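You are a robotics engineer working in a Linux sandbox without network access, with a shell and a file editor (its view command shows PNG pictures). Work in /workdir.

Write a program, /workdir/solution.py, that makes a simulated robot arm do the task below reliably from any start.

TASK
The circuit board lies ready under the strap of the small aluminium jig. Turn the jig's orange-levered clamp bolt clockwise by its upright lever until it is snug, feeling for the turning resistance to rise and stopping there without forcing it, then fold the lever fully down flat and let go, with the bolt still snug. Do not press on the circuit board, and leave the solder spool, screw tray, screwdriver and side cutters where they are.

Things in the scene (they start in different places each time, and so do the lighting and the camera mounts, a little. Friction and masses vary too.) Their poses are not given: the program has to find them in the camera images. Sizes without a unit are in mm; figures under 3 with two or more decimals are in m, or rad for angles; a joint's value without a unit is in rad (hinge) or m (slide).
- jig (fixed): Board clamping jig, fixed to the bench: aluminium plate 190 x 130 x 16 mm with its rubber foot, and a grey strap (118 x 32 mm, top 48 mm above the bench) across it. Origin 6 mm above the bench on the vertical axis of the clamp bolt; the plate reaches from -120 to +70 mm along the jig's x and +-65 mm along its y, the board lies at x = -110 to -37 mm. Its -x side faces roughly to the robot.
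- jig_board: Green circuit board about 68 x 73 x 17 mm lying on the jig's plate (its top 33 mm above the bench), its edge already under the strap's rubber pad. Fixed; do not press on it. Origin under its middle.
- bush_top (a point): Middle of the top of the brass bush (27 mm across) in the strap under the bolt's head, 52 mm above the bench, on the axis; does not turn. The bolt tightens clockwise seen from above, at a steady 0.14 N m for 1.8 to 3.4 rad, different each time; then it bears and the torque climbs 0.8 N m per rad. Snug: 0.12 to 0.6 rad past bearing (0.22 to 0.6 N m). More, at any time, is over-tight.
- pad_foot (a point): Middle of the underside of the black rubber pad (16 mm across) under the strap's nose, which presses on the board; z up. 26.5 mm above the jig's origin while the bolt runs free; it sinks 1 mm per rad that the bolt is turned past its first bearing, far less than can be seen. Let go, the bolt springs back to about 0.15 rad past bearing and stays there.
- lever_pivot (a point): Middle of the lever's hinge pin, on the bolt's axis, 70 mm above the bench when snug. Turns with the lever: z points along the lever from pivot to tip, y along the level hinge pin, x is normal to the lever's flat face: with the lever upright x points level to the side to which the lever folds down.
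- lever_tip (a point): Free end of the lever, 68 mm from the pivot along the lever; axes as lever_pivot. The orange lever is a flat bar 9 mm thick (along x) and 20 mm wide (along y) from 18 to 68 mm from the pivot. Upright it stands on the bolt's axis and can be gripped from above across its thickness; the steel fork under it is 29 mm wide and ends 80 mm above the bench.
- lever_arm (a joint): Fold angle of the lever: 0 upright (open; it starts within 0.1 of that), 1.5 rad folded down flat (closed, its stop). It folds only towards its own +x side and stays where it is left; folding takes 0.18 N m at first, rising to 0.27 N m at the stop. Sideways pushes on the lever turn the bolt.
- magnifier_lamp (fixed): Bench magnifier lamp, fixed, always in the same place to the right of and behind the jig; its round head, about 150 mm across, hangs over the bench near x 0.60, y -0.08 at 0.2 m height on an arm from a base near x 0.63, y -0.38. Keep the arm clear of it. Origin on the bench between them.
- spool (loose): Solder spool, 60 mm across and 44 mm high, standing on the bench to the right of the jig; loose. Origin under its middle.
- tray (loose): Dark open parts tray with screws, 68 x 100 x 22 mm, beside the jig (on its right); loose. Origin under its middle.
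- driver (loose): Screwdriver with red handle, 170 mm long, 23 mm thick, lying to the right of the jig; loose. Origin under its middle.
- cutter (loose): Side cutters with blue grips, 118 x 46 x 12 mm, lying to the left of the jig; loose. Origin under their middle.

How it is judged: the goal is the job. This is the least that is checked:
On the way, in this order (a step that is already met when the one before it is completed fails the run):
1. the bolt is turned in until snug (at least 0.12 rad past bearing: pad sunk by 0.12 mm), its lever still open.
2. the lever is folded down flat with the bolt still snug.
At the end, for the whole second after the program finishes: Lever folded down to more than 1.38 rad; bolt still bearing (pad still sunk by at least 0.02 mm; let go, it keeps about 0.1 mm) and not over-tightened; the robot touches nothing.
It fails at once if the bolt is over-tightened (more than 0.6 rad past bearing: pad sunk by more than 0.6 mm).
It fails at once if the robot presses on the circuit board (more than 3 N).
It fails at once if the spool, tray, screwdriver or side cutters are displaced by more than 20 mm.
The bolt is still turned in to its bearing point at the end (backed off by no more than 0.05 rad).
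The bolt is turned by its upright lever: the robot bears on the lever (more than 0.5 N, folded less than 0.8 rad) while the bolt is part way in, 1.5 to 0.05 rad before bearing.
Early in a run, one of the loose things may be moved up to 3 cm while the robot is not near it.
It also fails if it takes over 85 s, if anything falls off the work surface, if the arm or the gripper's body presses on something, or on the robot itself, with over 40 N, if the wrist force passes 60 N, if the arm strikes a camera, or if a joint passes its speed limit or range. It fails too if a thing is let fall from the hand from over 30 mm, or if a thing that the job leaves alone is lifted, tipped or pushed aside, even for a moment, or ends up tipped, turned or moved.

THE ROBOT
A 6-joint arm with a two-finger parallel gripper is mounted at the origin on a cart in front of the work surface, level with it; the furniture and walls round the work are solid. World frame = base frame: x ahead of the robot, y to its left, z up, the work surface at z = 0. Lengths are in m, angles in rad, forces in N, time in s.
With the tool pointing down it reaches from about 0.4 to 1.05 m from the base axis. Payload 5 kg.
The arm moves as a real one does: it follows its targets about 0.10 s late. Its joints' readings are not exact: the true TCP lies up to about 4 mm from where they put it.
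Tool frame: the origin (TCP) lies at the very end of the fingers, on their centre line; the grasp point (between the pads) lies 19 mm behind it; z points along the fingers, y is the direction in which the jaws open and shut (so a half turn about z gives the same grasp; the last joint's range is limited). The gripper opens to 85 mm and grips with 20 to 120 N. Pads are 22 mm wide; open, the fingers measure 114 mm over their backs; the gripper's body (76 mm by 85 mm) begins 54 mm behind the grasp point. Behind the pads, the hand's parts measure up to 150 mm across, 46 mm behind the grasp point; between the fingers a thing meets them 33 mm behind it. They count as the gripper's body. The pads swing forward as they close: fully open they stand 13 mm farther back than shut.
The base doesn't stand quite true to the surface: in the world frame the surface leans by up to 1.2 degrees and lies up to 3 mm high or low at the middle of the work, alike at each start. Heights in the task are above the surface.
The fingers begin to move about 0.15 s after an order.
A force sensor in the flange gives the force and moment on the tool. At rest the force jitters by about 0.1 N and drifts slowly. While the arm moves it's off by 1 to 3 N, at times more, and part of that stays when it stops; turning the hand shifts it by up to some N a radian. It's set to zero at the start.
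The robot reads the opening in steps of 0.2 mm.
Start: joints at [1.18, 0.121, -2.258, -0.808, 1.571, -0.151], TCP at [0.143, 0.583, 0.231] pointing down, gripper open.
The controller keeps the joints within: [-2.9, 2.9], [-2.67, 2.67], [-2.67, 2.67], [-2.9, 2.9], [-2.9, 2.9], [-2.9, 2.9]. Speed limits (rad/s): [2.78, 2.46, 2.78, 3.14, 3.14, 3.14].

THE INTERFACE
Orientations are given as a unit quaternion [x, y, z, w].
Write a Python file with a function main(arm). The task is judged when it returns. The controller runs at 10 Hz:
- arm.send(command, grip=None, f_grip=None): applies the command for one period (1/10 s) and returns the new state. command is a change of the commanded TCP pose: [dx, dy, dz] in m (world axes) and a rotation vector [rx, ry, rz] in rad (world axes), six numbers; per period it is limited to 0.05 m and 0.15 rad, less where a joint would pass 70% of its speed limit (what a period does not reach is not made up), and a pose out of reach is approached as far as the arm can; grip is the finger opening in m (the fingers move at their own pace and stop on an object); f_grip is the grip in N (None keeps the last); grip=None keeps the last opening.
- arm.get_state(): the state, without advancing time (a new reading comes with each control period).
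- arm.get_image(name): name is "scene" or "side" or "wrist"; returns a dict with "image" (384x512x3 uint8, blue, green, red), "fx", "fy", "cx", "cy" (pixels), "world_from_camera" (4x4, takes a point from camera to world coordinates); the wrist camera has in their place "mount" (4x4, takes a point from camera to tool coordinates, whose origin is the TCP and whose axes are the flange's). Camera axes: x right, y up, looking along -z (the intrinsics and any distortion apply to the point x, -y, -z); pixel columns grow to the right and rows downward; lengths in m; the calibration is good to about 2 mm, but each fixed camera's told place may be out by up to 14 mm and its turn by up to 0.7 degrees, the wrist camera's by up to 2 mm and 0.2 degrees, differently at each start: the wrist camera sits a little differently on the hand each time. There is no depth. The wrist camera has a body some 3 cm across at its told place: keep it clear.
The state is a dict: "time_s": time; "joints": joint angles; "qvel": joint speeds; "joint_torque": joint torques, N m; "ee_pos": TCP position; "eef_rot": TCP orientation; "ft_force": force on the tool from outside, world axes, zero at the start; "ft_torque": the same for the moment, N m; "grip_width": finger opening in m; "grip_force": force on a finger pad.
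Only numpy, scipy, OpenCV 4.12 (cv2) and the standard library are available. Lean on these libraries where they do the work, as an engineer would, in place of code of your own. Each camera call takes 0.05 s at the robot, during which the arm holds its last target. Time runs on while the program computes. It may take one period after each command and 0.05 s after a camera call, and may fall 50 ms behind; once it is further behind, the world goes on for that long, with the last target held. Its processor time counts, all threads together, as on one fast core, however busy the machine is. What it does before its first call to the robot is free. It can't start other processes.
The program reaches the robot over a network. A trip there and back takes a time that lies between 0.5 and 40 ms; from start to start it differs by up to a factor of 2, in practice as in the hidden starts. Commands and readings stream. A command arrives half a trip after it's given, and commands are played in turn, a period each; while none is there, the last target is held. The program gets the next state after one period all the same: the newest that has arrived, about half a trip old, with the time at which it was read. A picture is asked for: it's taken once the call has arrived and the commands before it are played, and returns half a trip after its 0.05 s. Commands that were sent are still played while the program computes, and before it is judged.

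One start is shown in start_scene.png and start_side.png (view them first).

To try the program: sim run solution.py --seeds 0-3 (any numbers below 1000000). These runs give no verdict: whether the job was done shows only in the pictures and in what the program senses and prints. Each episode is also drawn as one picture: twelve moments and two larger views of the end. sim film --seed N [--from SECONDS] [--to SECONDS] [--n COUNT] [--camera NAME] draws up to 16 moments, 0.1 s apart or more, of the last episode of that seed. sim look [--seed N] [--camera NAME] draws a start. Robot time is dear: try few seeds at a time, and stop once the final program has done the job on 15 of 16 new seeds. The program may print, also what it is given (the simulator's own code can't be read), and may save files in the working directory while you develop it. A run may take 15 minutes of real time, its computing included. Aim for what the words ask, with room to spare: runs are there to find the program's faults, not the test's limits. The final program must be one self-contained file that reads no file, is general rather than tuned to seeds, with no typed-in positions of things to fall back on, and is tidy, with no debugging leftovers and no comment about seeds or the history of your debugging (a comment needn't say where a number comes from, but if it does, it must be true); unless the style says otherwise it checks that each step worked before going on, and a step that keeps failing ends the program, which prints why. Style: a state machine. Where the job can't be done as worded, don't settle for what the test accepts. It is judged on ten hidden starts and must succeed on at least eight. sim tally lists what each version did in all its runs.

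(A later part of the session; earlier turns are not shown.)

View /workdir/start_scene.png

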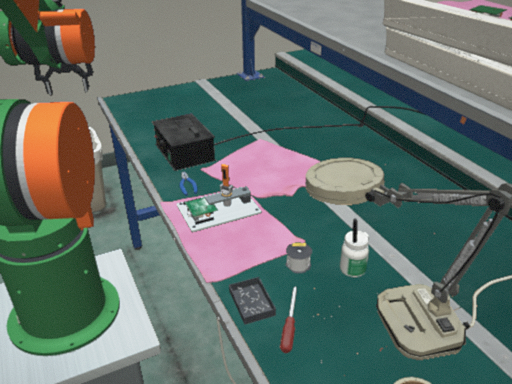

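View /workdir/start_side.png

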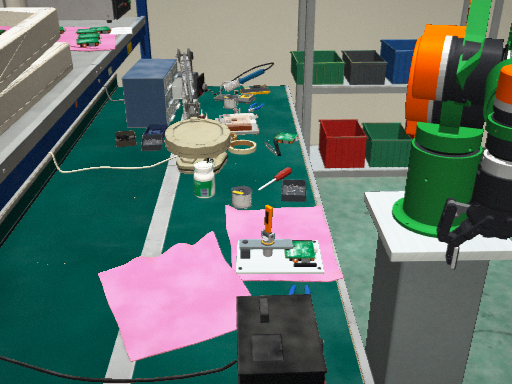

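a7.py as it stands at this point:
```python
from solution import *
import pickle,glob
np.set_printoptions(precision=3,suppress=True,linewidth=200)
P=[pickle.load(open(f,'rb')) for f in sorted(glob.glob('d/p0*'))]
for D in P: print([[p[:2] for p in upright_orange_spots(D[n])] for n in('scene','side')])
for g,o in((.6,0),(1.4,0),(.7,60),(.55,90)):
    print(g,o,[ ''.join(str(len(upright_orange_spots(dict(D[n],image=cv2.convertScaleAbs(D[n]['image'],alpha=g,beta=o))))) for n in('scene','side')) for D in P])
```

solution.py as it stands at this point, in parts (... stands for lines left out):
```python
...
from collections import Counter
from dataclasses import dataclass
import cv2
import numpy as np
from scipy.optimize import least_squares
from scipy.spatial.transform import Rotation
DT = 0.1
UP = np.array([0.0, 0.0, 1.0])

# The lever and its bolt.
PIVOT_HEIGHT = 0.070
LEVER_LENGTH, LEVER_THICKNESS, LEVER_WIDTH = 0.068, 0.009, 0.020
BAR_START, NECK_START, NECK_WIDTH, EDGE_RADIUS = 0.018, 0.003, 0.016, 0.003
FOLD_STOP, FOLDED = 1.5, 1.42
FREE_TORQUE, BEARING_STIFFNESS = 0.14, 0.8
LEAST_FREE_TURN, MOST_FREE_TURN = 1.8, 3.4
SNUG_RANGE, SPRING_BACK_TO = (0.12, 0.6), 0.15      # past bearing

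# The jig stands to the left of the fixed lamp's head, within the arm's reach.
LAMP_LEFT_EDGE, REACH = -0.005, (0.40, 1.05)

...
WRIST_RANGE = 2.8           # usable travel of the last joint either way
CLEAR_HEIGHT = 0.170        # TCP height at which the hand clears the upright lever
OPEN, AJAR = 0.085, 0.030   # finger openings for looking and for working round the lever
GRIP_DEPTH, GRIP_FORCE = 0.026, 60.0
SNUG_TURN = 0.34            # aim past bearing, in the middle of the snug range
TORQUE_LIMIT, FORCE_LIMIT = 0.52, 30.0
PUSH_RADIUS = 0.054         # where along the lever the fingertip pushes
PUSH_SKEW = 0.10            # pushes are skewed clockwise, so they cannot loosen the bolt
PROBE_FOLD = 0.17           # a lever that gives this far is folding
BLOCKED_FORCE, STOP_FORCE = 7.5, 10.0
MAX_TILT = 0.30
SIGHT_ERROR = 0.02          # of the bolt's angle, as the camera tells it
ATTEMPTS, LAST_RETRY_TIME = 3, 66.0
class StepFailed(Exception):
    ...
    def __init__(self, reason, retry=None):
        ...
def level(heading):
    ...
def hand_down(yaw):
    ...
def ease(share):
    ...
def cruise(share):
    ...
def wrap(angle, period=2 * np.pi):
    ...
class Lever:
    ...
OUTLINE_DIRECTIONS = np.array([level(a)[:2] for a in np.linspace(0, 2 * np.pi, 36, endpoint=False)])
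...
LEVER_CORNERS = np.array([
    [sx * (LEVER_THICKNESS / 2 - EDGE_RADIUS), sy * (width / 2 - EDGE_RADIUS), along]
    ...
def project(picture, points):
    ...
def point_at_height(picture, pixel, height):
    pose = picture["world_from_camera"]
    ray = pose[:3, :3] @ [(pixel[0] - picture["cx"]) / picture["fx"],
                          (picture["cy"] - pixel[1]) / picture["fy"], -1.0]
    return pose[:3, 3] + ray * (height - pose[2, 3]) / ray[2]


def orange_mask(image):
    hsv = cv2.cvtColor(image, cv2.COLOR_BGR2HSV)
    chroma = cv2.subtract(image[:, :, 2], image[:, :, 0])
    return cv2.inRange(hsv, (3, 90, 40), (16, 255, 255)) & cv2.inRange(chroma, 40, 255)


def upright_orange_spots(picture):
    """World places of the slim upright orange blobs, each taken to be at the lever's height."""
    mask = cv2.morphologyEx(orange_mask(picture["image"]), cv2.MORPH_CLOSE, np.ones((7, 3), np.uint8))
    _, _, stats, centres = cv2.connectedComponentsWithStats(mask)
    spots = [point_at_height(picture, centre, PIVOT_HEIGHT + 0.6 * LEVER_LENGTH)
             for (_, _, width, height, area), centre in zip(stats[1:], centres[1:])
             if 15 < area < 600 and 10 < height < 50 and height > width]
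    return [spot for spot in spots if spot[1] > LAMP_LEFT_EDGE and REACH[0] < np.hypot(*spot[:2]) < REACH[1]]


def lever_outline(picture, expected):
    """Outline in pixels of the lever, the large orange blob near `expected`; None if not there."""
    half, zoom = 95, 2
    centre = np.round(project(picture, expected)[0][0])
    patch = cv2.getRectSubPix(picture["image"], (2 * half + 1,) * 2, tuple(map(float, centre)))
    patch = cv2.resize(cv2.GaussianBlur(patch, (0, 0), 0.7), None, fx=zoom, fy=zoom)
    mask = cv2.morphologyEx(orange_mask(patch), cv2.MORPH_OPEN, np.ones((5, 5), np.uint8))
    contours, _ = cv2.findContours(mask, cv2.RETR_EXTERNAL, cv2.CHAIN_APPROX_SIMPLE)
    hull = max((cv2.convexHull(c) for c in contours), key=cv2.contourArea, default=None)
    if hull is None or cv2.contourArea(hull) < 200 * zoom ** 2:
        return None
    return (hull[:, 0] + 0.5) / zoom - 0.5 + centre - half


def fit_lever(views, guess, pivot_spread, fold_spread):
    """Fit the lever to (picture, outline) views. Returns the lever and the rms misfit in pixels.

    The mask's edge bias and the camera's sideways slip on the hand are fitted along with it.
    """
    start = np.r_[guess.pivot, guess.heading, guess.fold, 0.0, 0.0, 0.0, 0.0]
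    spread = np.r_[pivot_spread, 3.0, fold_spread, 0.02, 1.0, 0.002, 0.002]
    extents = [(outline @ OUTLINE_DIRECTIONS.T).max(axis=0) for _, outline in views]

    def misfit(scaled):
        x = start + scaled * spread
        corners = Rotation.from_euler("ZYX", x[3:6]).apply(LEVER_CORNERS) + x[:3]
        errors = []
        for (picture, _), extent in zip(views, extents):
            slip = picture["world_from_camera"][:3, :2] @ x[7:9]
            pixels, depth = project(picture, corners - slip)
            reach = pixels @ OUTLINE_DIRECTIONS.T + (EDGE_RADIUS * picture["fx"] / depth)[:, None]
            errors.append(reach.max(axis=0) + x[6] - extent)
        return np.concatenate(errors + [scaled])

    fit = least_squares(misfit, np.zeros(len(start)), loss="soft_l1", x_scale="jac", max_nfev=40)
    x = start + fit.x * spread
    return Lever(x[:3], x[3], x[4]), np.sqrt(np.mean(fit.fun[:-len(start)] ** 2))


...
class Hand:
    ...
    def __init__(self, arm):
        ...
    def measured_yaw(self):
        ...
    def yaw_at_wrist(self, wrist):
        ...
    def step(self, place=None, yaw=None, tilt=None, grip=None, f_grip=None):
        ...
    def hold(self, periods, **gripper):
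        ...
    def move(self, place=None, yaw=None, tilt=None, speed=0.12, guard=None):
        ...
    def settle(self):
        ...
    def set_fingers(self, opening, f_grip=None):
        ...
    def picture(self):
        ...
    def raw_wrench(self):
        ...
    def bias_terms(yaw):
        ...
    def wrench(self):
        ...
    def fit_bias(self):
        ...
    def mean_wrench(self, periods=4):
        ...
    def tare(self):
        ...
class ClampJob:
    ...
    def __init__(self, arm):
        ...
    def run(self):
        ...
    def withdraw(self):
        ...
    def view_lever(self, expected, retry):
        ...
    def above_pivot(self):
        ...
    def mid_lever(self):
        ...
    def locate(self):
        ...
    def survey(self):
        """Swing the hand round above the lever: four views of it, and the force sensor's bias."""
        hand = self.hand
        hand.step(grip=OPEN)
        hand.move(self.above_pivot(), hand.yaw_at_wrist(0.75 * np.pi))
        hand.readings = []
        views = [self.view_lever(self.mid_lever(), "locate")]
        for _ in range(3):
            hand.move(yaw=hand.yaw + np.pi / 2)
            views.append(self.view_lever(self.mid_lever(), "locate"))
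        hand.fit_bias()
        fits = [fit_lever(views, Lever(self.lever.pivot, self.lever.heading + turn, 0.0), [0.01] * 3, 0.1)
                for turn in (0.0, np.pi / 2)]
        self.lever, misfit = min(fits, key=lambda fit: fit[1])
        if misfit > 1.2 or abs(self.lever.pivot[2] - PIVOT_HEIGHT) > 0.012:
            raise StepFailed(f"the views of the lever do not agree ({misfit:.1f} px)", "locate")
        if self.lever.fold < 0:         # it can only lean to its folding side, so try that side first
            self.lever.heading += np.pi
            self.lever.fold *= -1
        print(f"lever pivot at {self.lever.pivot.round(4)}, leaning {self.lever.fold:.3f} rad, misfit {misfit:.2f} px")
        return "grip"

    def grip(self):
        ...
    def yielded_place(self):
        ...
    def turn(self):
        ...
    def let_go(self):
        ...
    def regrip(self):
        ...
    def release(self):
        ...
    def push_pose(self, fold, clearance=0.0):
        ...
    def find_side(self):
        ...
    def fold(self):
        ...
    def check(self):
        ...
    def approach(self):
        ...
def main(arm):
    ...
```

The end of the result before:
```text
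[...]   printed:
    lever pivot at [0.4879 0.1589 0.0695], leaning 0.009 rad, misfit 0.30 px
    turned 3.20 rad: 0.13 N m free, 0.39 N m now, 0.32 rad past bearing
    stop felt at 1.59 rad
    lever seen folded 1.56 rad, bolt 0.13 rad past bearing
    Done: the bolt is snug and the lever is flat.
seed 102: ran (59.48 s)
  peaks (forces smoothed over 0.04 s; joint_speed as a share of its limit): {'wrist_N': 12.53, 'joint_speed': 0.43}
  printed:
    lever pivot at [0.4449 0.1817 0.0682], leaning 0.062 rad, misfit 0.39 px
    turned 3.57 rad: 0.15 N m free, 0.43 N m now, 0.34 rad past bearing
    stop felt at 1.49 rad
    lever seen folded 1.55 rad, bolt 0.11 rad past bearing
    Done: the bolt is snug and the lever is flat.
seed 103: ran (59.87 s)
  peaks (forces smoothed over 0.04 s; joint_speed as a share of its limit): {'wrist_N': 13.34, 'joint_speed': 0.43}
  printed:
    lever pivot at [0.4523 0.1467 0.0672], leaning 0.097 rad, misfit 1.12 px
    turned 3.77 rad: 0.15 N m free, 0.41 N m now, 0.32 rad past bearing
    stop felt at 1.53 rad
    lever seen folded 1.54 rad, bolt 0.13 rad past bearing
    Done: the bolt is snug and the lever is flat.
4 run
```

```bash
cd /workdir; cat > t3.txt <<'E'

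_mv=Hand.move
_fold=ClampJob.fold
def _f(s):
    h=s.hand
    def mv(*a,**k):
        del h.move
        p0=h.place.copy(); piv=s.lever.pivot; left=level(s.lever.heading+np.pi/2)
        def at(a): return piv+Rotation.from_euler('z',-a).apply(p0-piv)
        for a in np.arange(0,.10,.008): h.step(at(a)); print('in %.3f'%a,(h.wrench()[:3]@left).round(1),h.wrench()[2].round(1),end='; ')
        while a>-.15 and h.wrench()[:3]@left>0.8:
            a-=.005; h.step(at(a)); print('out %.3f'%a,(h.wrench()[:3]@left).round(1),end='; ')
        print(); h.move(h.place+.009*UP,speed=.004)
    h.move=mv
    return _fold(s)
ClampJob.fold=_f
E
cat solution.py t3.txt wrap.txt > dev.py; sim run dev.py --seeds 103
cat > a8.py <<'E'
from solution import *
import pickle,glob,sys
D=pickle.load(open(sorted(glob.glob('d/r_*'))[-1],'rb')); piv=D['log'][-1]['pivot']; I=[]
for n,im,s in D['ims'][2:]:
    M=np.eye(4);M[:3,:3]=Rotation.from_quat(s['eef_rot']).as_matrix();M[:3,3]=s['ee_pos'];p=dict(im,world_from_camera=M@im['mount'])
    o=lever_outline(p,piv+.037*UP); J=cv2.resize(im['image'],None,fx=3,fy=3); cv2.polylines(J,[((o+.5)*3).astype(np.int32)],True,(255,255,0),1)
    I.append(cv2.getRectSubPix(J,(380,380),tuple(map(float,o.mean(0)*3))))
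I+= [I[0]*0]*(8-len(I))
cv2.imwrite('pics/a.png',np.vstack([np.hstack(I[:4]),np.hstack(I[4:8])]))
E
python3 a8.py
```

View /workdir/pics/a.png

```text
seed 103: ran (62.87 s)
  peaks (forces smoothed over 0.04 s; joint_speed as a share of its limit): {'wrist_N': 13.26, 'joint_speed': 0.43}
  printed:
    lever pivot at [0.4523 0.1467 0.0672], leaning 0.097 rad, misfit 1.12 px
    turned 3.77 rad: 0.15 N m free, 0.41 N m now, 0.32 rad past bearing
    stop felt at 1.53 rad
    in 0.000 4.9 11.8; in 0.008 5.1 12.7; in 0.016 4.6 10.7; in 0.024 4.5 9.8; in 0.032 5.3 9.7; in 0.040 5.1 10.0; in 0.048 6.4 10.0; in 0.056 5.9 9.6; in 0.064 6.5 10.0; in 0.072 6.6 10.2; in 0.080 6.6 9.9; in 0.088 6.7 10.2; in 0.096 7.0 10.2; out 0.091 6.5; out 0.086 6.6; out 0.081 6.6; out 0.076 6.7; out 0.071 5.6; out 0.066 4.3; out 0.061 3.1; out 0.056 1.9; out 0.051 1.8; out 0.046 1.3; out 0.041 1.1; out 0.036 0.8; out 0.031 0.9; out 0.026 0.1; 
    lever seen folded 1.55 rad, bolt 0.13 rad past bearing
    Done: the bolt is snug and the lever is flat.
    /workdir/d/r_1799218475074.pkl
seed 103 drawn, picture: /workdir/pics/film_28_103.png
1 run
```

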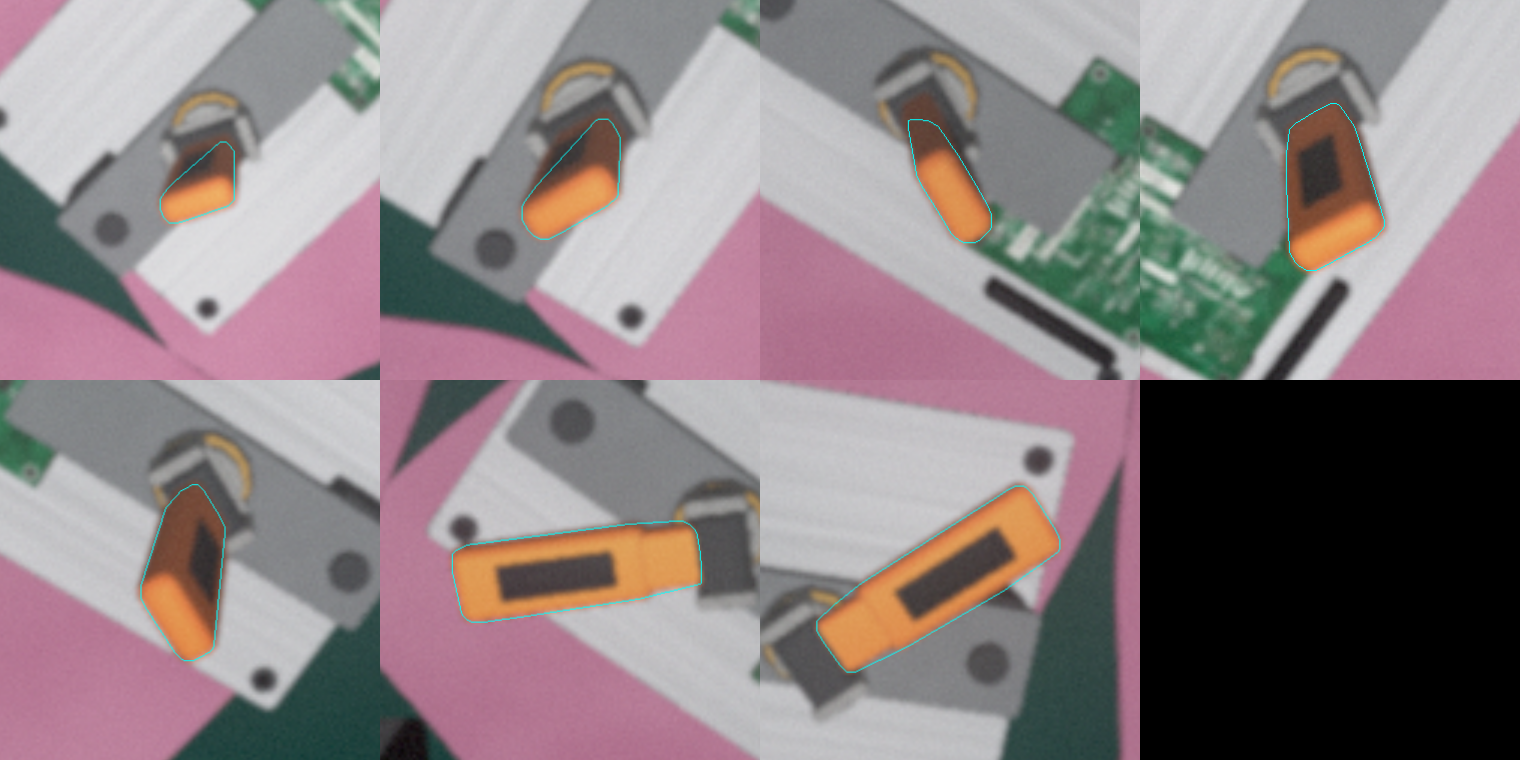

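```bash
cd /workdir; cat > a9.py <<'E'
from solution import *
import pickle,glob,sys
np.set_printoptions(precision=0,suppress=True,linewidth=200)
def views(D,sl):
    for n,im,s in D['ims'][sl]:
        M=np.eye(4);M[:3,:3]=Rotation.from_quat(s['eef_rot']).as_matrix();M[:3,3]=s['ee_pos']; yield dict(im,world_from_camera=M@im['mount'])
def runs():
    seen=set()
    for f in sorted(glob.glob('d/r_*')):
        D=pickle.load(open(f,'rb')); g=[l for l in D['log'] if l['tag']=='grip']
        if not g: continue
        g=g[0]; k=tuple(g['pivot'][:2].round(3))
        if k in seen: continue
        seen.add(k); yield D,g
if __name__=='__main__':
  for D,g in runs():
    A={'top':[],'side':[],'brass':[]}
    R=Rotation.from_euler('ZY',[g['heading'],g['fold']])
    for p in views(D,slice(3,7)):
        im=cv2.GaussianBlur(p['image'],(0,0),.7); hsv=cv2.cvtColor(im,cv2.COLOR_BGR2HSV).astype(int); hsv[...,0]=(hsv[...,0]+90)%180-90
        F=np.dstack([hsv,im[...,2].astype(int)-im[...,0]]); cam=p['world_from_camera'][:3,3]; d=cam-g['pivot']; a=np.arctan2(d[1],d[0]); loc=R.inv().apply(d)
        def S(P): u=np.round(project(p,P)[0]).astype(int); return F[u[:,1],u[:,0]]
        A['top']+=list(S(g['pivot']+R.apply([[0,y,.068] for y in np.linspace(-.005,.005,9)])))
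        A['side']+=list(S(g['pivot']+R.apply([[np.sign(loc[0])*.0045,y,.012] for y in np.linspace(-.004,.004,9)] if abs(loc[0])>abs(loc[1]) else [[0,np.sign(loc[1])*.01,z] for z in np.linspace(.02,.05,9)])))
        px=S(np.array([g['pivot']-.018*UP+r*level(a+t) for t in np.linspace(-1.5,1.5,15) for r in(.011,.012,.013)])); A['brass']+=list(px[px[:,3]>50])
    for k in A: print(k,*np.percentile(A[k],[3,50,97],axis=0),end=' | ')
    print()
E
python3 a9.py
```

```text
top [ 11. 184. 195. 144.] [ 11. 187. 207. 150.] [ 11. 190. 222. 161.] | side [-60.   5.  51.  -2.] [ 7. 39. 76. 12.] [ 12. 196. 104.  79.] | brass [ 19.  96. 138.  53.] [ 19. 119. 154.  70.] [ 20. 128. 174.  86.] | 
top [ 12. 156. 232. 149.] [ 13. 164. 241. 154.] [ 15. 173. 246. 161.] | side [ 6. 30. 92. 11.] [  8. 116. 100.  49.] [ 10. 141. 112.  57.] | brass [ 17.  82. 151.  54.] [ 18. 110. 167.  72.] [ 18. 121. 186.  88.] | 
top [ 11. 170. 238. 162.] [ 12. 176. 242. 167.] [ 12. 184. 248. 175.] | side [ 0. 23. 67.  6.] [  9. 128.  94.  49.] [ 11. 197. 113.  86.] | brass [ 17.  88. 136.  53.] [ 18. 120. 166.  75.] [ 19. 135. 184.  95.] | 
top [ 10. 180. 209. 156.] [ 11. 187. 226. 164.] [ 12. 191. 235. 171.] | side [-72.  12.  59.  -6.] [-4. 28. 70.  6.] [ 12. 201. 147. 110.] | brass [ 17.  90. 133.  51.] [ 18. 122. 158.  77.] [ 18. 137. 180.  96.] | 
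top [ 10. 176. 211. 149.] [ 10. 180. 226. 160.] [ 11. 183. 240. 168.] | side [ 0.  3. 74.  1.] [10. 14. 91.  5.] [ 30. 152. 119.  71.] | brass [ 16.  93. 146.  56.] [ 17. 108. 164.  71.] [ 17. 121. 177.  80.] | 
top [ 13. 165. 234. 159.] [ 14. 174. 242. 164.] [ 15. 182. 246. 167.] | side [ 2. 58. 86. 19.] [  8. 114.  99.  44.] [ 11. 199. 118.  89.] | brass [ 17.  95. 138.  57.] [ 18. 119. 161.  76.] [ 18. 131. 181.  91.] | 
top [ 14. 164. 239. 155.] [ 15. 169. 244. 162.] [ 16. 176. 247. 170.] | side [  8. 103.  79.  32.] [ 10. 188.  97.  72.] [ 10. 199. 118.  90.] | brass [ 17.  80. 143.  53.] [ 19. 111. 173.  76.] [ 19. 134. 195.  98.] | 
top [ 11. 160. 210. 137.] [ 13. 163. 223. 142.] [ 14. 168. 232. 150.] | side [-75.   0.  84.  -2.] [ 0.  9. 88.  3.] [  9. 106. 120.  40.] | brass [ 18.  83. 140.  51.] [ 18.  98. 152.  59.] [ 19. 109. 169.  71.] |
```

```bash
cd /workdir; cp solution.py old.py; python3 - <<'E'
s=open('solution.py').read()
def between(a,b,new):
    global s
    i=s.index(a); j=s.index(b,i); s=s[:i]+new+s[j:]
between("def orange_mask","def upright_orange",'''def redness(image):
    return cv2.subtract(image[:, :, 2], image[:, :, 0])


def orange_mask(image, least_redness):
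    """Orange pixels. Brightly lit orange looks as yellow as the brass bush, but is more vivid."""
    hue = cv2.cvtColor(image, cv2.COLOR_BGR2HSV)[:, :, 0]
    red = redness(image)
    yellowest = np.interp(np.arange(256), [75, 155], [14, 22])[red]
    return ((hue >= 2) & (hue <= yellowest) & (red >= least_redness)).astype(np.uint8)


''')
s=s.replace('orange_mask(picture["image"])','orange_mask(picture["image"], 40)')
between("    mask = cv2.morphologyEx(orange_mask(patch)","def fit_lever",'''    mask = cv2.morphologyEx(orange_mask(patch, 18), cv2.MORPH_OPEN, np.ones((5, 5), np.uint8))
    _, labels, stats, _ = cv2.connectedComponentsWithStats(mask)
    areas = stats[1:, cv2.CC_STAT_AREA]
    if areas.max(initial=0) < 150 * zoom ** 2:
        return None
    # Trim the blurred rim, which is wider round bright faces than round shaded ones.
    red = redness(patch)
    solid = (labels == 1 + areas.argmax()) & (red > 0.45 * cv2.dilate(red, np.ones((9, 9), np.uint8)))
    hull = cv2.convexHull(cv2.findNonZero(solid.astype(np.uint8)))
    return (hull[:, 0] + 0.5) / zoom - 0.5 + centre - half


''')
s=s.replace("FREE_TORQUE, BEARING_STIFFNESS = 0.14, 0.8","BEARING_STIFFNESS = 0.8     # N m per rad past bearing")
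open('solution.py','w').write(s)
E
cat > a10.py <<'E'
from a9 import *
import old,solution,time
np.set_printoptions(precision=1,suppress=True,linewidth=200)
I=[]
for D,g in runs():
    e=D['log'][-1]
    for M,gain,off in((old,1,0),(solution,1,0),(solution,.6,0),(solution,1.25,0),(solution,.7,60)):
        P=[dict(p,image=cv2.convertScaleAbs(p['image'],alpha=gain,beta=off)) for p in views(D,slice(2,None))]
        V=[(p,M.lever_outline(p,g['pivot']+.037*UP)) for p in P[:5]]
        l,m=M.fit_lever(V[1:],Lever(g['pivot'],g['heading'],0),[.01]*3,.1)
        m0=M.fit_lever(V[:1],Lever(np.r_[g['pivot'][:2],.07],g['heading'],0),[.03,.03,.001],.03)[1]
        W=[(p,M.lever_outline(p,g['pivot']+.037*level(e['heading']))) for p in P[-2:]]
        f,m2=M.fit_lever(W,Lever(l.pivot,e['heading'],1.5),[.0005]*3,.5)
        print(M.__name__[:3],gain,off,(l.pivot-g['pivot'])*1e3,'dh %.3f lean %.3f m %.2f m0 %.2f | fold %.2f past %.3f m %.2f'%(l.heading-g['heading'],l.fold,m,m0,f.fold,wrap(e['bh']-f.heading+l.heading-g['heading']),m2))
        if M is solution and gain==1:
            row=[]
            for p,o in V+W:
                J=cv2.resize(p['image'],None,fx=2,fy=2); cv2.polylines(J,[((o+.5)*2).astype(np.int32)],True,(255,255,0),1); row.append(cv2.getRectSubPix(J,(220,190),tuple(map(float,(o.max(0)+o.min(0))))))
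            I.append(np.hstack(row))
    print()
cv2.imwrite('pics/a.png',np.vstack(I))
E
python3 a10.py; python3 a7.py
```

View /workdir/pics/a.png

```text
old 1 0 [-0.   0.  -0.1] dh -0.000 lean 0.056 m 0.23 m0 0.15 | fold 1.55 past 0.100 m 0.41
sol 1 0 [-0.  -0.1 -1. ] dh 0.004 lean 0.054 m 0.20 m0 0.22 | fold 1.55 past 0.102 m 0.40
sol 0.6 0 [-0.  -0.1 -1.3] dh 0.002 lean 0.054 m 0.22 m0 0.24 | fold 1.55 past 0.099 m 0.38
sol 1.25 0 [ 0.  -0.1 -0.4] dh 0.005 lean 0.054 m 0.21 m0 0.22 | fold 1.55 past 0.102 m 0.41
sol 0.7 60 [ 0.  -0.1 -0.3] dh 0.002 lean 0.054 m 0.21 m0 0.23 | fold 1.55 past 0.100 m 0.41

old 1 0 [ 0.   0.  -0.4] dh 0.000 lean 0.082 m 0.38 m0 0.18 | fold 1.51 past 0.098 m 0.52
sol 1 0 [ 0.1  0.  -1.2] dh 0.003 lean 0.080 m 0.26 m0 0.16 | fold 1.53 past 0.103 m 0.41
sol 0.6 0 [ 0.   0.  -0.9] dh 0.002 lean 0.080 m 0.23 m0 0.16 | fold 1.52 past 0.104 m 0.41
sol 1.25 0 [ 0.1  0.  -1.7] dh 0.004 lean 0.080 m 0.30 m0 0.16 | fold 1.52 past 0.104 m 0.43
sol 0.7 60 [ 0.   0.  -0.4] dh 0.002 lean 0.080 m 0.21 m0 0.16 | fold 1.53 past 0.102 m 0.42

old 1 0 [-0.  -0.  -0.2] dh 0.000 lean 0.077 m 0.20 m0 0.13 | fold 1.54 past 0.106 m 0.43
sol 1 0 [-0.   0.1 -2.5] dh 0.008 lean 0.077 m 0.36 m0 0.40 | fold 1.54 past 0.115 m 0.36
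sol 0.6 0 [-0.   0.  -0.6] dh 0.008 lean 0.076 m 0.20 m0 0.18 | fold 1.54 past 0.113 m 0.37
sol 1.25 0 [-0.1  0.  -2.8] dh 0.006 lean 0.077 m 0.31 m0 0.45 | fold 1.54 past 0.111 m 0.34
sol 0.7 60 [-0.   0.1 -1.8] dh 0.011 lean 0.076 m 0.26 m0 0.18 | fold 1.54 past 0.118 m 0.32

old 1 0 [-0.  -0.  -0.1] dh -0.000 lean 0.074 m 0.34 m0 0.46 | fold 1.55 past 0.116 m 0.47
sol 1 0 [-0.1 -0.2 -1.2] dh 0.012 lean 0.074 m 0.26 m0 0.50 | fold 1.55 past 0.127 m 0.41
sol 0.6 0 [-0.1 -0.2 -1. ] dh 0.010 lean 0.075 m 0.28 m0 0.51 | fold 1.55 past 0.124 m 0.39
sol 1.25 0 [-0.1 -0.2 -1.4] dh 0.012 lean 0.074 m 0.24 m0 0.54 | fold 1.55 past 0.126 m 0.43
sol 0.7 60 [-0.1 -0.3 -1.3] dh 0.013 lean 0.074 m 0.26 m0 0.49 | fold 1.55 past 0.127 m 0.38

old 1 0 [-0.  -0.  -0.3] dh 0.000 lean 0.039 m 0.20 m0 0.16 | fold 1.54 past 0.113 m 0.63
sol 1 0 [-0.2  0.1 -1.3] dh 0.001 lean 0.036 m 0.19 m0 0.29 | fold 1.53 past 0.115 m 0.38
sol 0.6 0 [-0.1  0.1 -0.8] dh 0.001 lean 0.036 m 0.17 m0 0.26 | fold 1.53 past 0.115 m 0.37
sol 1.25 0 [-0.2  0.1 -0.9] dh 0.004 lean 0.035 m 0.19 m0 0.32 | fold 1.54 past 0.118 m 0.39
sol 0.7 60 [-0.2  0.1 -1.4] dh 0.000 lean 0.036 m 0.20 m0 0.29 | fold 1.53 past 0.114 m 0.39

old 1 0 [0.  0.  0.1] dh 0.000 lean 0.015 m 0.30 m0 0.19 | fold 1.55 past 0.122 m 0.52
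sol 1 0 [ 0.  -0.  -1.1] dh 0.001 lean 0.016 m 0.37 m0 0.15 | fold 1.54 past 0.126 m 0.44
sol 0.6 0 [-0.   0.  -0.3] dh -0.004 lean 0.016 m 0.24 m0 0.15 | fold 1.54 past 0.120 m 0.41
sol 1.25 0 [-0.1 -0.1 -3.8] dh 0.013 lean 0.017 m 0.77 m0 0.16 | fold 1.53 past 0.135 m 0.35
sol 0.7 60 [ 0.   0.  -0.3] dh -0.005 lean 0.016 m 0.27 m0 0.15 | fold 1.54 past 0.120 m 0.43

old 1 0 [-0.   0.  -0.3] dh 0.000 lean 0.077 m 0.29 m0 0.13 | fold 1.48 past 0.163 m 1.63
sol 1 0 [-0.   0.1 -0.6] dh 0.004 lean 0.075 m 0.19 m0 0.17 | fold 1.55 past 0.150 m 0.35
sol 0.6 0 [-0.   0.1 -0.1] dh 0.003 lean 0.075 m 0.21 m0 0.16 | fold 1.50 past 0.161 m 1.77
sol 1.25 0 [-0.   0.1 -1.2] dh 0.005 lean 0.076 m 0.22 m0 0.27 | fold 1.48 past 0.165 m 1.56
sol 0.7 60 [ 0.   0.2 -0.4] dh 0.004 lean 0.076 m 0.19 m0 0.20 | fold 1.55 past 0.151 m 0.36

old 1 0 [-0.  -0.  -0.6] dh -0.000 lean 0.097 m 1.12 m0 0.76 | fold 1.54 past 0.128 m 0.44
sol 1 0 [ 0.9 -1.2  0.7] dh -0.029 lean 0.076 m 0.25 m0 0.19 | fold 1.53 past 0.097 m 0.47
sol 0.6 0 [ 0.8 -0.8  2.2] dh -0.028 lean 0.082 m 0.40 m0 0.54 | fold 1.54 past 0.100 m 0.45
sol 1.25 0 [ 1.  -1.3  1.1] dh -0.027 lean 0.075 m 0.25 m0 0.21 | fold 1.55 past 0.099 m 0.42
sol 0.7 60 [ 0.9 -0.9  1.8] dh -0.025 lean 0.080 m 0.33 m0 0.34 | fold 1.54 past 0.102 m 0.46

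[[array([0.466, 0.214])], [array([0.462, 0.223])]]
[[array([0.479, 0.159])], [array([0.471, 0.185])]]
[[array([0.443, 0.164])], [array([0.465, 0.194])]]
[[array([0.472, 0.168])], [array([0.483, 0.171])]]
[[array([0.469, 0.194])], [array([0.48 , 0.218])]]
[[array([0.478, 0.173])], [array([0.495, 0.192])]]
[[array([0.482, 0.197])], [array([0.476, 0.187])]]
[[array([0.467, 0.209])], [array([0.474, 0.226])]]
[[array([0.461, 0.202])], [array([0.448, 0.203])]]
[[array([0.482, 0.232])], [array([0.419, 0.017]), array([0.492, 0.265])]]
[[array([0.5 , 0.16])], [array([0.491, 0.178])]]
[[array([0.425, 0.156])], [array([0.465, 0.166])]]
0.6 0 ['11', '11', '11', '11', '11', '11', '11', '11', '11', '12', '11', '11']
1.4 0 ['11', '11', '11', '11', '11', '11', '11', '11', '11', '12', '12', '11']
0.7 60 ['11', '11', '11', '11', '11', '11', '11', '11', '11', '12', '11', '11']
0.55 90 ['11', '11', '11', '11', '11', '11', '11', '11', '11', '11', '11', '11']
```

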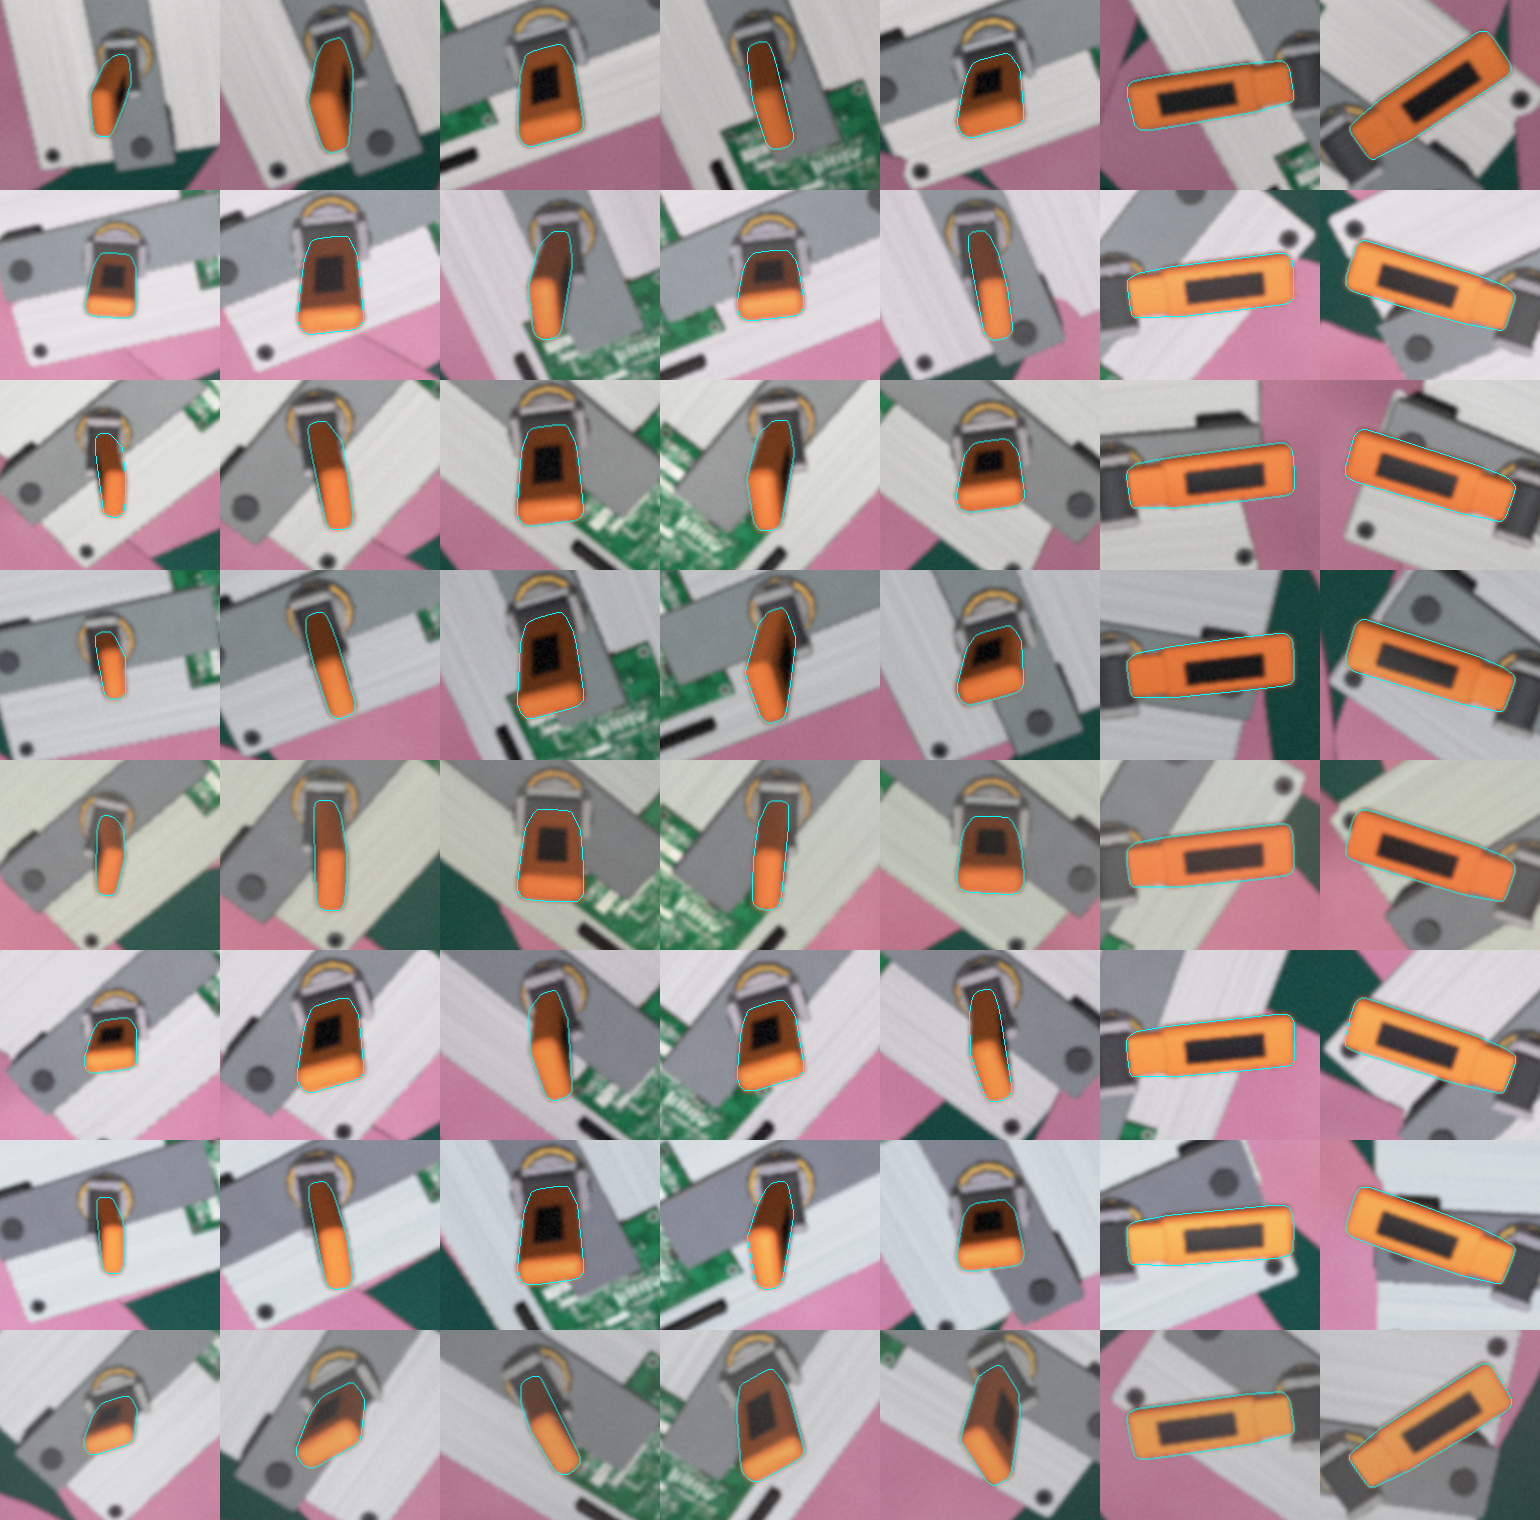

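```bash
cd /workdir; sed -i 's/\[75, 155\], \[14, 22\]/[85, 130], [14, 24]/; s/if misfit > 1.2 or/if misfit > 1.5 or/' solution.py; python3 a10.py | awk '/^sol/' | grep -o 'm [0-9.]*' | sort | tail -3; python3 a7.py | tail -4; md5sum solution.py; sim run solution.py --seeds 200-203 | grep -v drawn
```

```text
m 0.47
m 0.76
m 1.81
0.6 0 ['11', '11', '11', '11', '11', '11', '11', '11', '11', '12', '11', '11']
1.4 0 ['11', '11', '11', '11', '11', '11', '11', '11', '11', '12', '13', '11']
0.7 60 ['11', '11', '11', '11', '11', '11', '11', '11', '11', '12', '11', '11']
0.55 90 ['11', '11', '11', '11', '11', '11', '11', '11', '11', '11', '11', '11']
1d50d950605f8813b73e2a3aebd74dc9  solution.py
seed 200: ran (46.38 s)
  peaks (forces smoothed over 0.04 s; joint_speed as a share of its limit): {'wrist_N': 13.59, 'joint_speed': 0.42}
  printed:
    lever pivot at [0.4714 0.1894 0.0682], leaning 0.071 rad, misfit 0.16 px
    turned 3.36 rad: 0.15 N m free, 0.43 N m now, 0.35 rad past bearing
    stop felt at 1.56 rad
    lever seen folded 1.55 rad, bolt 0.12 rad past bearing
    Done: the bolt is snug and the lever is flat.
seed 201: ran (58.87 s)
  peaks (forces smoothed over 0.04 s; joint_speed as a share of its limit): {'wrist_N': 16.71, 'joint_speed': 0.43}
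  printed:
    lever pivot at [0.4904 0.1769 0.0666], leaning 0.008 rad, misfit 0.17 px
    turned 3.70 rad: 0.15 N m free, 0.41 N m now, 0.33 rad past bearing
    stop felt at 1.52 rad
    lever seen folded 1.53 rad, bolt 0.12 rad past bearing
    Done: the bolt is snug and the lever is flat.
seed 202: ran (43.67 s)
  peaks (forces smoothed over 0.04 s; joint_speed as a share of its limit): {'wrist_N': 13.46, 'joint_speed': 0.42}
  printed:
    lever pivot at [0.455  0.1673 0.067 ], leaning 0.053 rad, misfit 0.32 px
    turned 2.66 rad: 0.15 N m free, 0.40 N m now, 0.32 rad past bearing
    stop felt at 1.53 rad
    lever seen folded 1.54 rad, bolt 0.13 rad past bearing
    Done: the bolt is snug and the lever is flat.
seed 203: ran (58.37 s)
  peaks (forces smoothed over 0.04 s; joint_speed as a share of its limit): {'wrist_N': 13.77, 'joint_speed': 0.43}
  printed:
    lever pivot at [0.4789 0.1576 0.0662], leaning 0.065 rad, misfit 0.26 px
    turned 3.50 rad: 0.15 N m free, 0.42 N m now, 0.35 rad past bearing
    stop felt at 1.51 rad
    lever seen folded 1.52 rad, bolt 0.11 rad past bearing
    Done: the bolt is snug and the lever is flat.
4 run
```

```bash
cd /workdir; sim run solution.py --seeds 204-209 | grep -v -e printed
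```

```text
seed 204: ran (55.77 s)
  peaks (forces smoothed over 0.04 s; joint_speed as a share of its limit): {'wrist_N': 14.18, 'joint_speed': 0.43}
    lever pivot at [0.4589 0.2059 0.0675], leaning 0.059 rad, misfit 0.16 px
    turned 2.28 rad: 0.14 N m free, 0.40 N m now, 0.33 rad past bearing
    stop felt at 1.55 rad
    lever seen folded 1.55 rad, bolt 0.14 rad past bearing
    Done: the bolt is snug and the lever is flat.
seed 205: ran (47.57 s)
  peaks (forces smoothed over 0.04 s; joint_speed as a share of its limit): {'wrist_N': 14.34, 'joint_speed': 0.42}
    lever pivot at [0.4769 0.2228 0.067 ], leaning 0.050 rad, misfit 0.23 px
    turned 3.79 rad: 0.16 N m free, 0.43 N m now, 0.34 rad past bearing
    stop felt at 1.55 rad
    lever seen folded 1.55 rad, bolt 0.11 rad past bearing
    Done: the bolt is snug and the lever is flat.
seed 206: ran (57.67 s)
  peaks (forces smoothed over 0.04 s; joint_speed as a share of its limit): {'wrist_N': 13.43, 'joint_speed': 0.43}
    lever pivot at [0.4835 0.162  0.0677], leaning 0.021 rad, misfit 0.24 px
    turned 2.84 rad: 0.14 N m free, 0.41 N m now, 0.34 rad past bearing
    stop felt at 1.55 rad
    lever seen folded 1.54 rad, bolt 0.12 rad past bearing
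    Done: the bolt is snug and the lever is flat.
seed 207: ran (46.98 s)
  peaks (forces smoothed over 0.04 s; joint_speed as a share of its limit): {'wrist_N': 14.46, 'joint_speed': 0.42}
    lever pivot at [0.4512 0.1724 0.067 ], leaning 0.030 rad, misfit 0.21 px
    turned 3.67 rad: 0.15 N m free, 0.41 N m now, 0.33 rad past bearing
    stop felt at 1.54 rad
    lever seen folded 1.54 rad, bolt 0.14 rad past bearing
    Done: the bolt is snug and the lever is flat.
seed 208: ran (59.08 s)
  peaks (forces smoothed over 0.04 s; joint_speed as a share of its limit): {'wrist_N': 13.73, 'joint_speed': 0.43}
    lever pivot at [0.4835 0.2084 0.0672], leaning 0.078 rad, misfit 0.35 px
    turned 3.57 rad: 0.15 N m free, 0.42 N m now, 0.33 rad past bearing
    stop felt at 1.55 rad
    lever seen folded 1.55 rad, bolt 0.16 rad past bearing
    Done: the bolt is snug and the lever is flat.
seed 209: ran (46.57 s)
  peaks (forces smoothed over 0.04 s; joint_speed as a share of its limit): {'wrist_N': 13.09, 'joint_speed': 0.42}
    lever pivot at [0.4515 0.1814 0.0696], leaning 0.003 rad, misfit 0.25 px
    turned 2.93 rad: 0.13 N m free, 0.40 N m now, 0.33 rad past bearing
    stop felt at 1.58 rad
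    lever seen folded 1.55 rad, bolt 0.16 rad past bearing
    Done: the bolt is snug and the lever is flat.
seed 204 drawn, picture: /workdir/pics/film_38_204.png
seed 205 drawn, picture: /workdir/pics/film_38_205.png
seed 206 drawn, picture: /workdir/pics/film_38_206.png
seed 207 drawn, picture: /workdir/pics/film_38_207.png
seed 208 drawn, picture: /workdir/pics/film_38_208.png
seed 209 drawn, picture: /workdir/pics/film_38_209.png
6 run
```

```bash
cd /workdir; sim run solution.py --seeds 210-215 | grep -v -e printed -e drawn; sim film --seed 205 --from 27 --to 42 --n 12 --camera side; sim tally
```

View /workdir/pics/film_38_208.png

```text
seed 210: ran (58.27 s)
  peaks (forces smoothed over 0.04 s; joint_speed as a share of its limit): {'wrist_N': 13.75, 'joint_speed': 0.43}
    lever pivot at [0.4756 0.1916 0.0682], leaning 0.023 rad, misfit 0.63 px
    turned 3.04 rad: 0.14 N m free, 0.40 N m now, 0.32 rad past bearing
    stop felt at 1.52 rad
    lever seen folded 1.53 rad, bolt 0.11 rad past bearing
    Done: the bolt is snug and the lever is flat.
seed 211: ran (46.77 s)
  peaks (forces smoothed over 0.04 s; joint_speed as a share of its limit): {'wrist_N': 13.62, 'joint_speed': 0.42}
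    lever pivot at [0.4607 0.1608 0.0679], leaning 0.042 rad, misfit 0.22 px
    turned 3.41 rad: 0.14 N m free, 0.41 N m now, 0.33 rad past bearing
    stop felt at 1.55 rad
    lever seen folded 1.54 rad, bolt 0.15 rad past bearing
    Done: the bolt is snug and the lever is flat.
seed 212: ran (45.37 s)
  peaks (forces smoothed over 0.04 s; joint_speed as a share of its limit): {'wrist_N': 14.11, 'joint_speed': 0.42}
    lever pivot at [0.4675 0.1523 0.0662], leaning 0.027 rad, misfit 0.30 px
    turned 3.28 rad: 0.14 N m free, 0.41 N m now, 0.34 rad past bearing
    stop felt at 1.52 rad
    lever seen folded 1.54 rad, bolt 0.13 rad past bearing
    Done: the bolt is snug and the lever is flat.
seed 213: ran (50.78 s)
  peaks (forces smoothed over 0.04 s; joint_speed as a share of its limit): {'wrist_N': 13.04, 'joint_speed': 0.42}
    lever pivot at [0.4887 0.1455 0.0693], leaning 0.008 rad, misfit 0.33 px
    turned 3.08 rad: 0.15 N m free, 0.41 N m now, 0.33 rad past bearing
    stop felt at 1.57 rad
    lever seen folded 1.54 rad, bolt 0.13 rad past bearing
    Done: the bolt is snug and the lever is flat.
seed 214: ran (55.77 s)
  peaks (forces smoothed over 0.04 s; joint_speed as a share of its limit): {'wrist_N': 13.71, 'joint_speed': 0.43}
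    lever pivot at [0.4411 0.1651 0.0671], leaning 0.072 rad, misfit 0.22 px
    turned 2.45 rad: 0.15 N m free, 0.42 N m now, 0.33 rad past bearing
    stop felt at 1.53 rad
    lever seen folded 1.54 rad, bolt 0.13 rad past bearing
    Done: the bolt is snug and the lever is flat.
seed 215: ran (57.37 s)
  peaks (forces smoothed over 0.04 s; joint_speed as a share of its limit): {'wrist_N': 11.99, 'joint_speed': 0.43}
    lever pivot at [0.455  0.1338 0.0669], leaning 0.077 rad, misfit 0.40 px
    turned 2.97 rad: 0.14 N m free, 0.42 N m now, 0.35 rad past bearing
    stop felt at 1.47 rad
    lever seen folded 1.52 rad, bolt 0.14 rad past bearing
    Done: the bolt is snug and the lever is flat.
6 run
picture: /workdir/pics/part_0_205.png
version 1, p0.py: 2 runs, on seeds 0-1; peak wrist force 0 N, highest fall 0 mm, largest shift of a thing to be left alone 0 mm
version 2, p1.py: 1 runs, on seeds 0; peak wrist force 2 N, highest fall 0 mm, largest shift of a thing to be left alone 0 mm
version 3, p0.py: 10 runs, on seeds 2-11; peak wrist force 0 N, highest fall 0 mm, largest shift of a thing to be left alone 0 mm
version 4, dev.py: 1 runs, on seeds 0; peak wrist force 12 N, highest fall 0 mm, largest shift of a thing to be left alone 0 mm
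version 5, dev.py: 4 runs, on seeds 1-4; peak wrist force 14 N, highest fall 0 mm, largest shift of a thing to be left alone 0 mm
version 6, dev.py: 1 runs, on seeds 4; peak wrist force 11 N, highest fall 0 mm, largest shift of a thing to be left alone 0 mm
version 7, dev.py: 3 runs, on seeds 4-6; peak wrist force 20 N, highest fall 0 mm, largest shift of a thing to be left alone 0 mm
version 8, dev.py: 1 runs, on seeds 2; peak wrist force 14 N, highest fall 0 mm, largest shift of a thing to be left alone 0 mm
version 9, solution.py: 4 runs, on seeds 100-103; peak wrist force 14 N, highest fall 0 mm, largest shift of a thing to be left alone 0 mm
version 10, dev.py: 1 runs, on seeds 103; peak wrist force 13 N, highest fall 0 mm, largest shift of a thing to be left alone 0 mm
version 11, solution.py as it stands: 16 runs, on seeds 200-215; peak wrist force 17 N, highest fall 0 mm, largest shift of a thing to be left alone 0 mm
```

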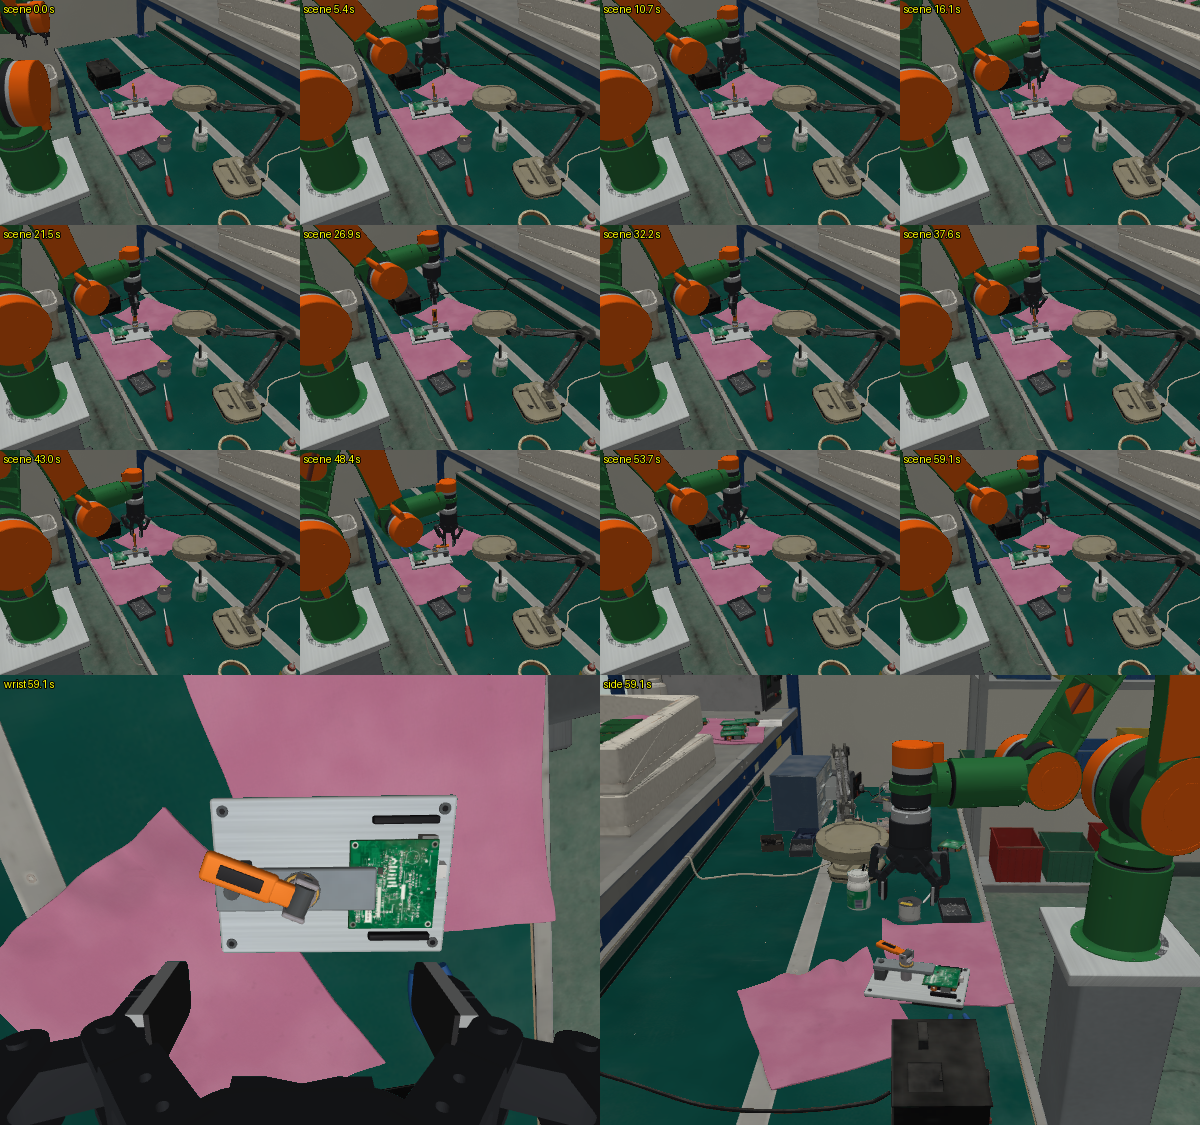

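View /workdir/pics/part_0_205.png

```bash
cd /workdir; mkdir -p scratch; mv a[0-9]*.py p0.py p1.py lib.py old.py dev.py show.py summ.py *.txt d scratch/; rm -rf __pycache__; md5sum solution.py; grep -n -i -e seed -e 'open(' -e pickle solution.py; ls
```

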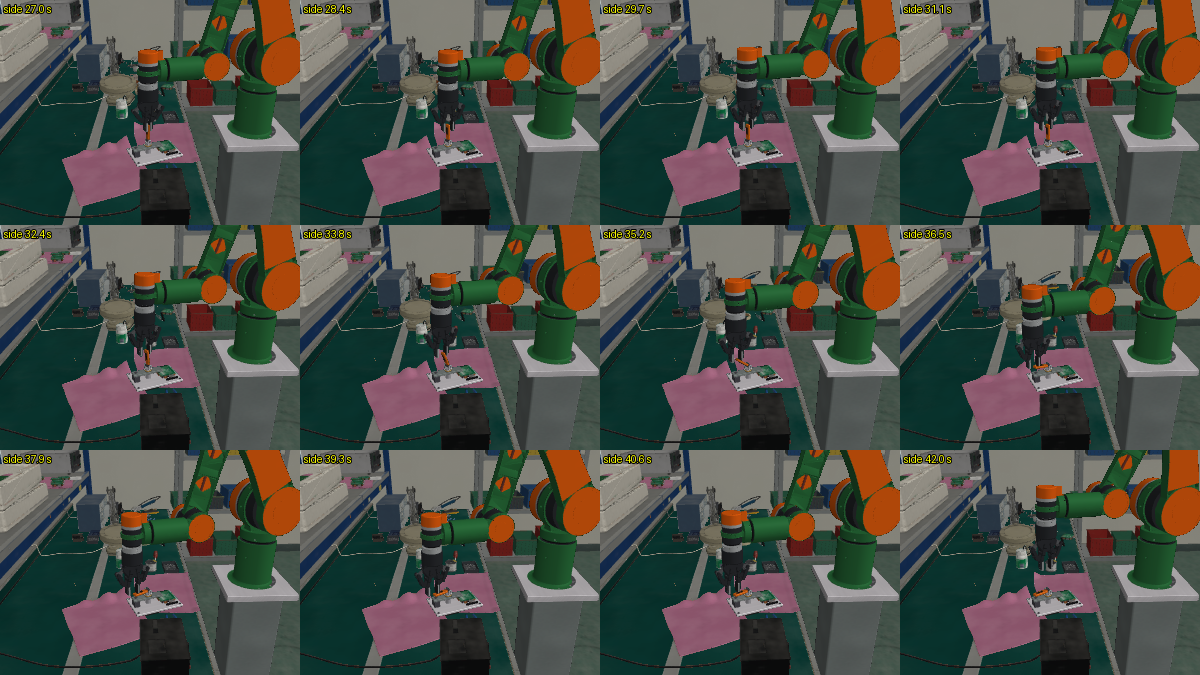

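```text
1d50d950605f8813b73e2a3aebd74dc9  solution.py
pics
scratch
solution.py
start_scene.png
start_side.png
```

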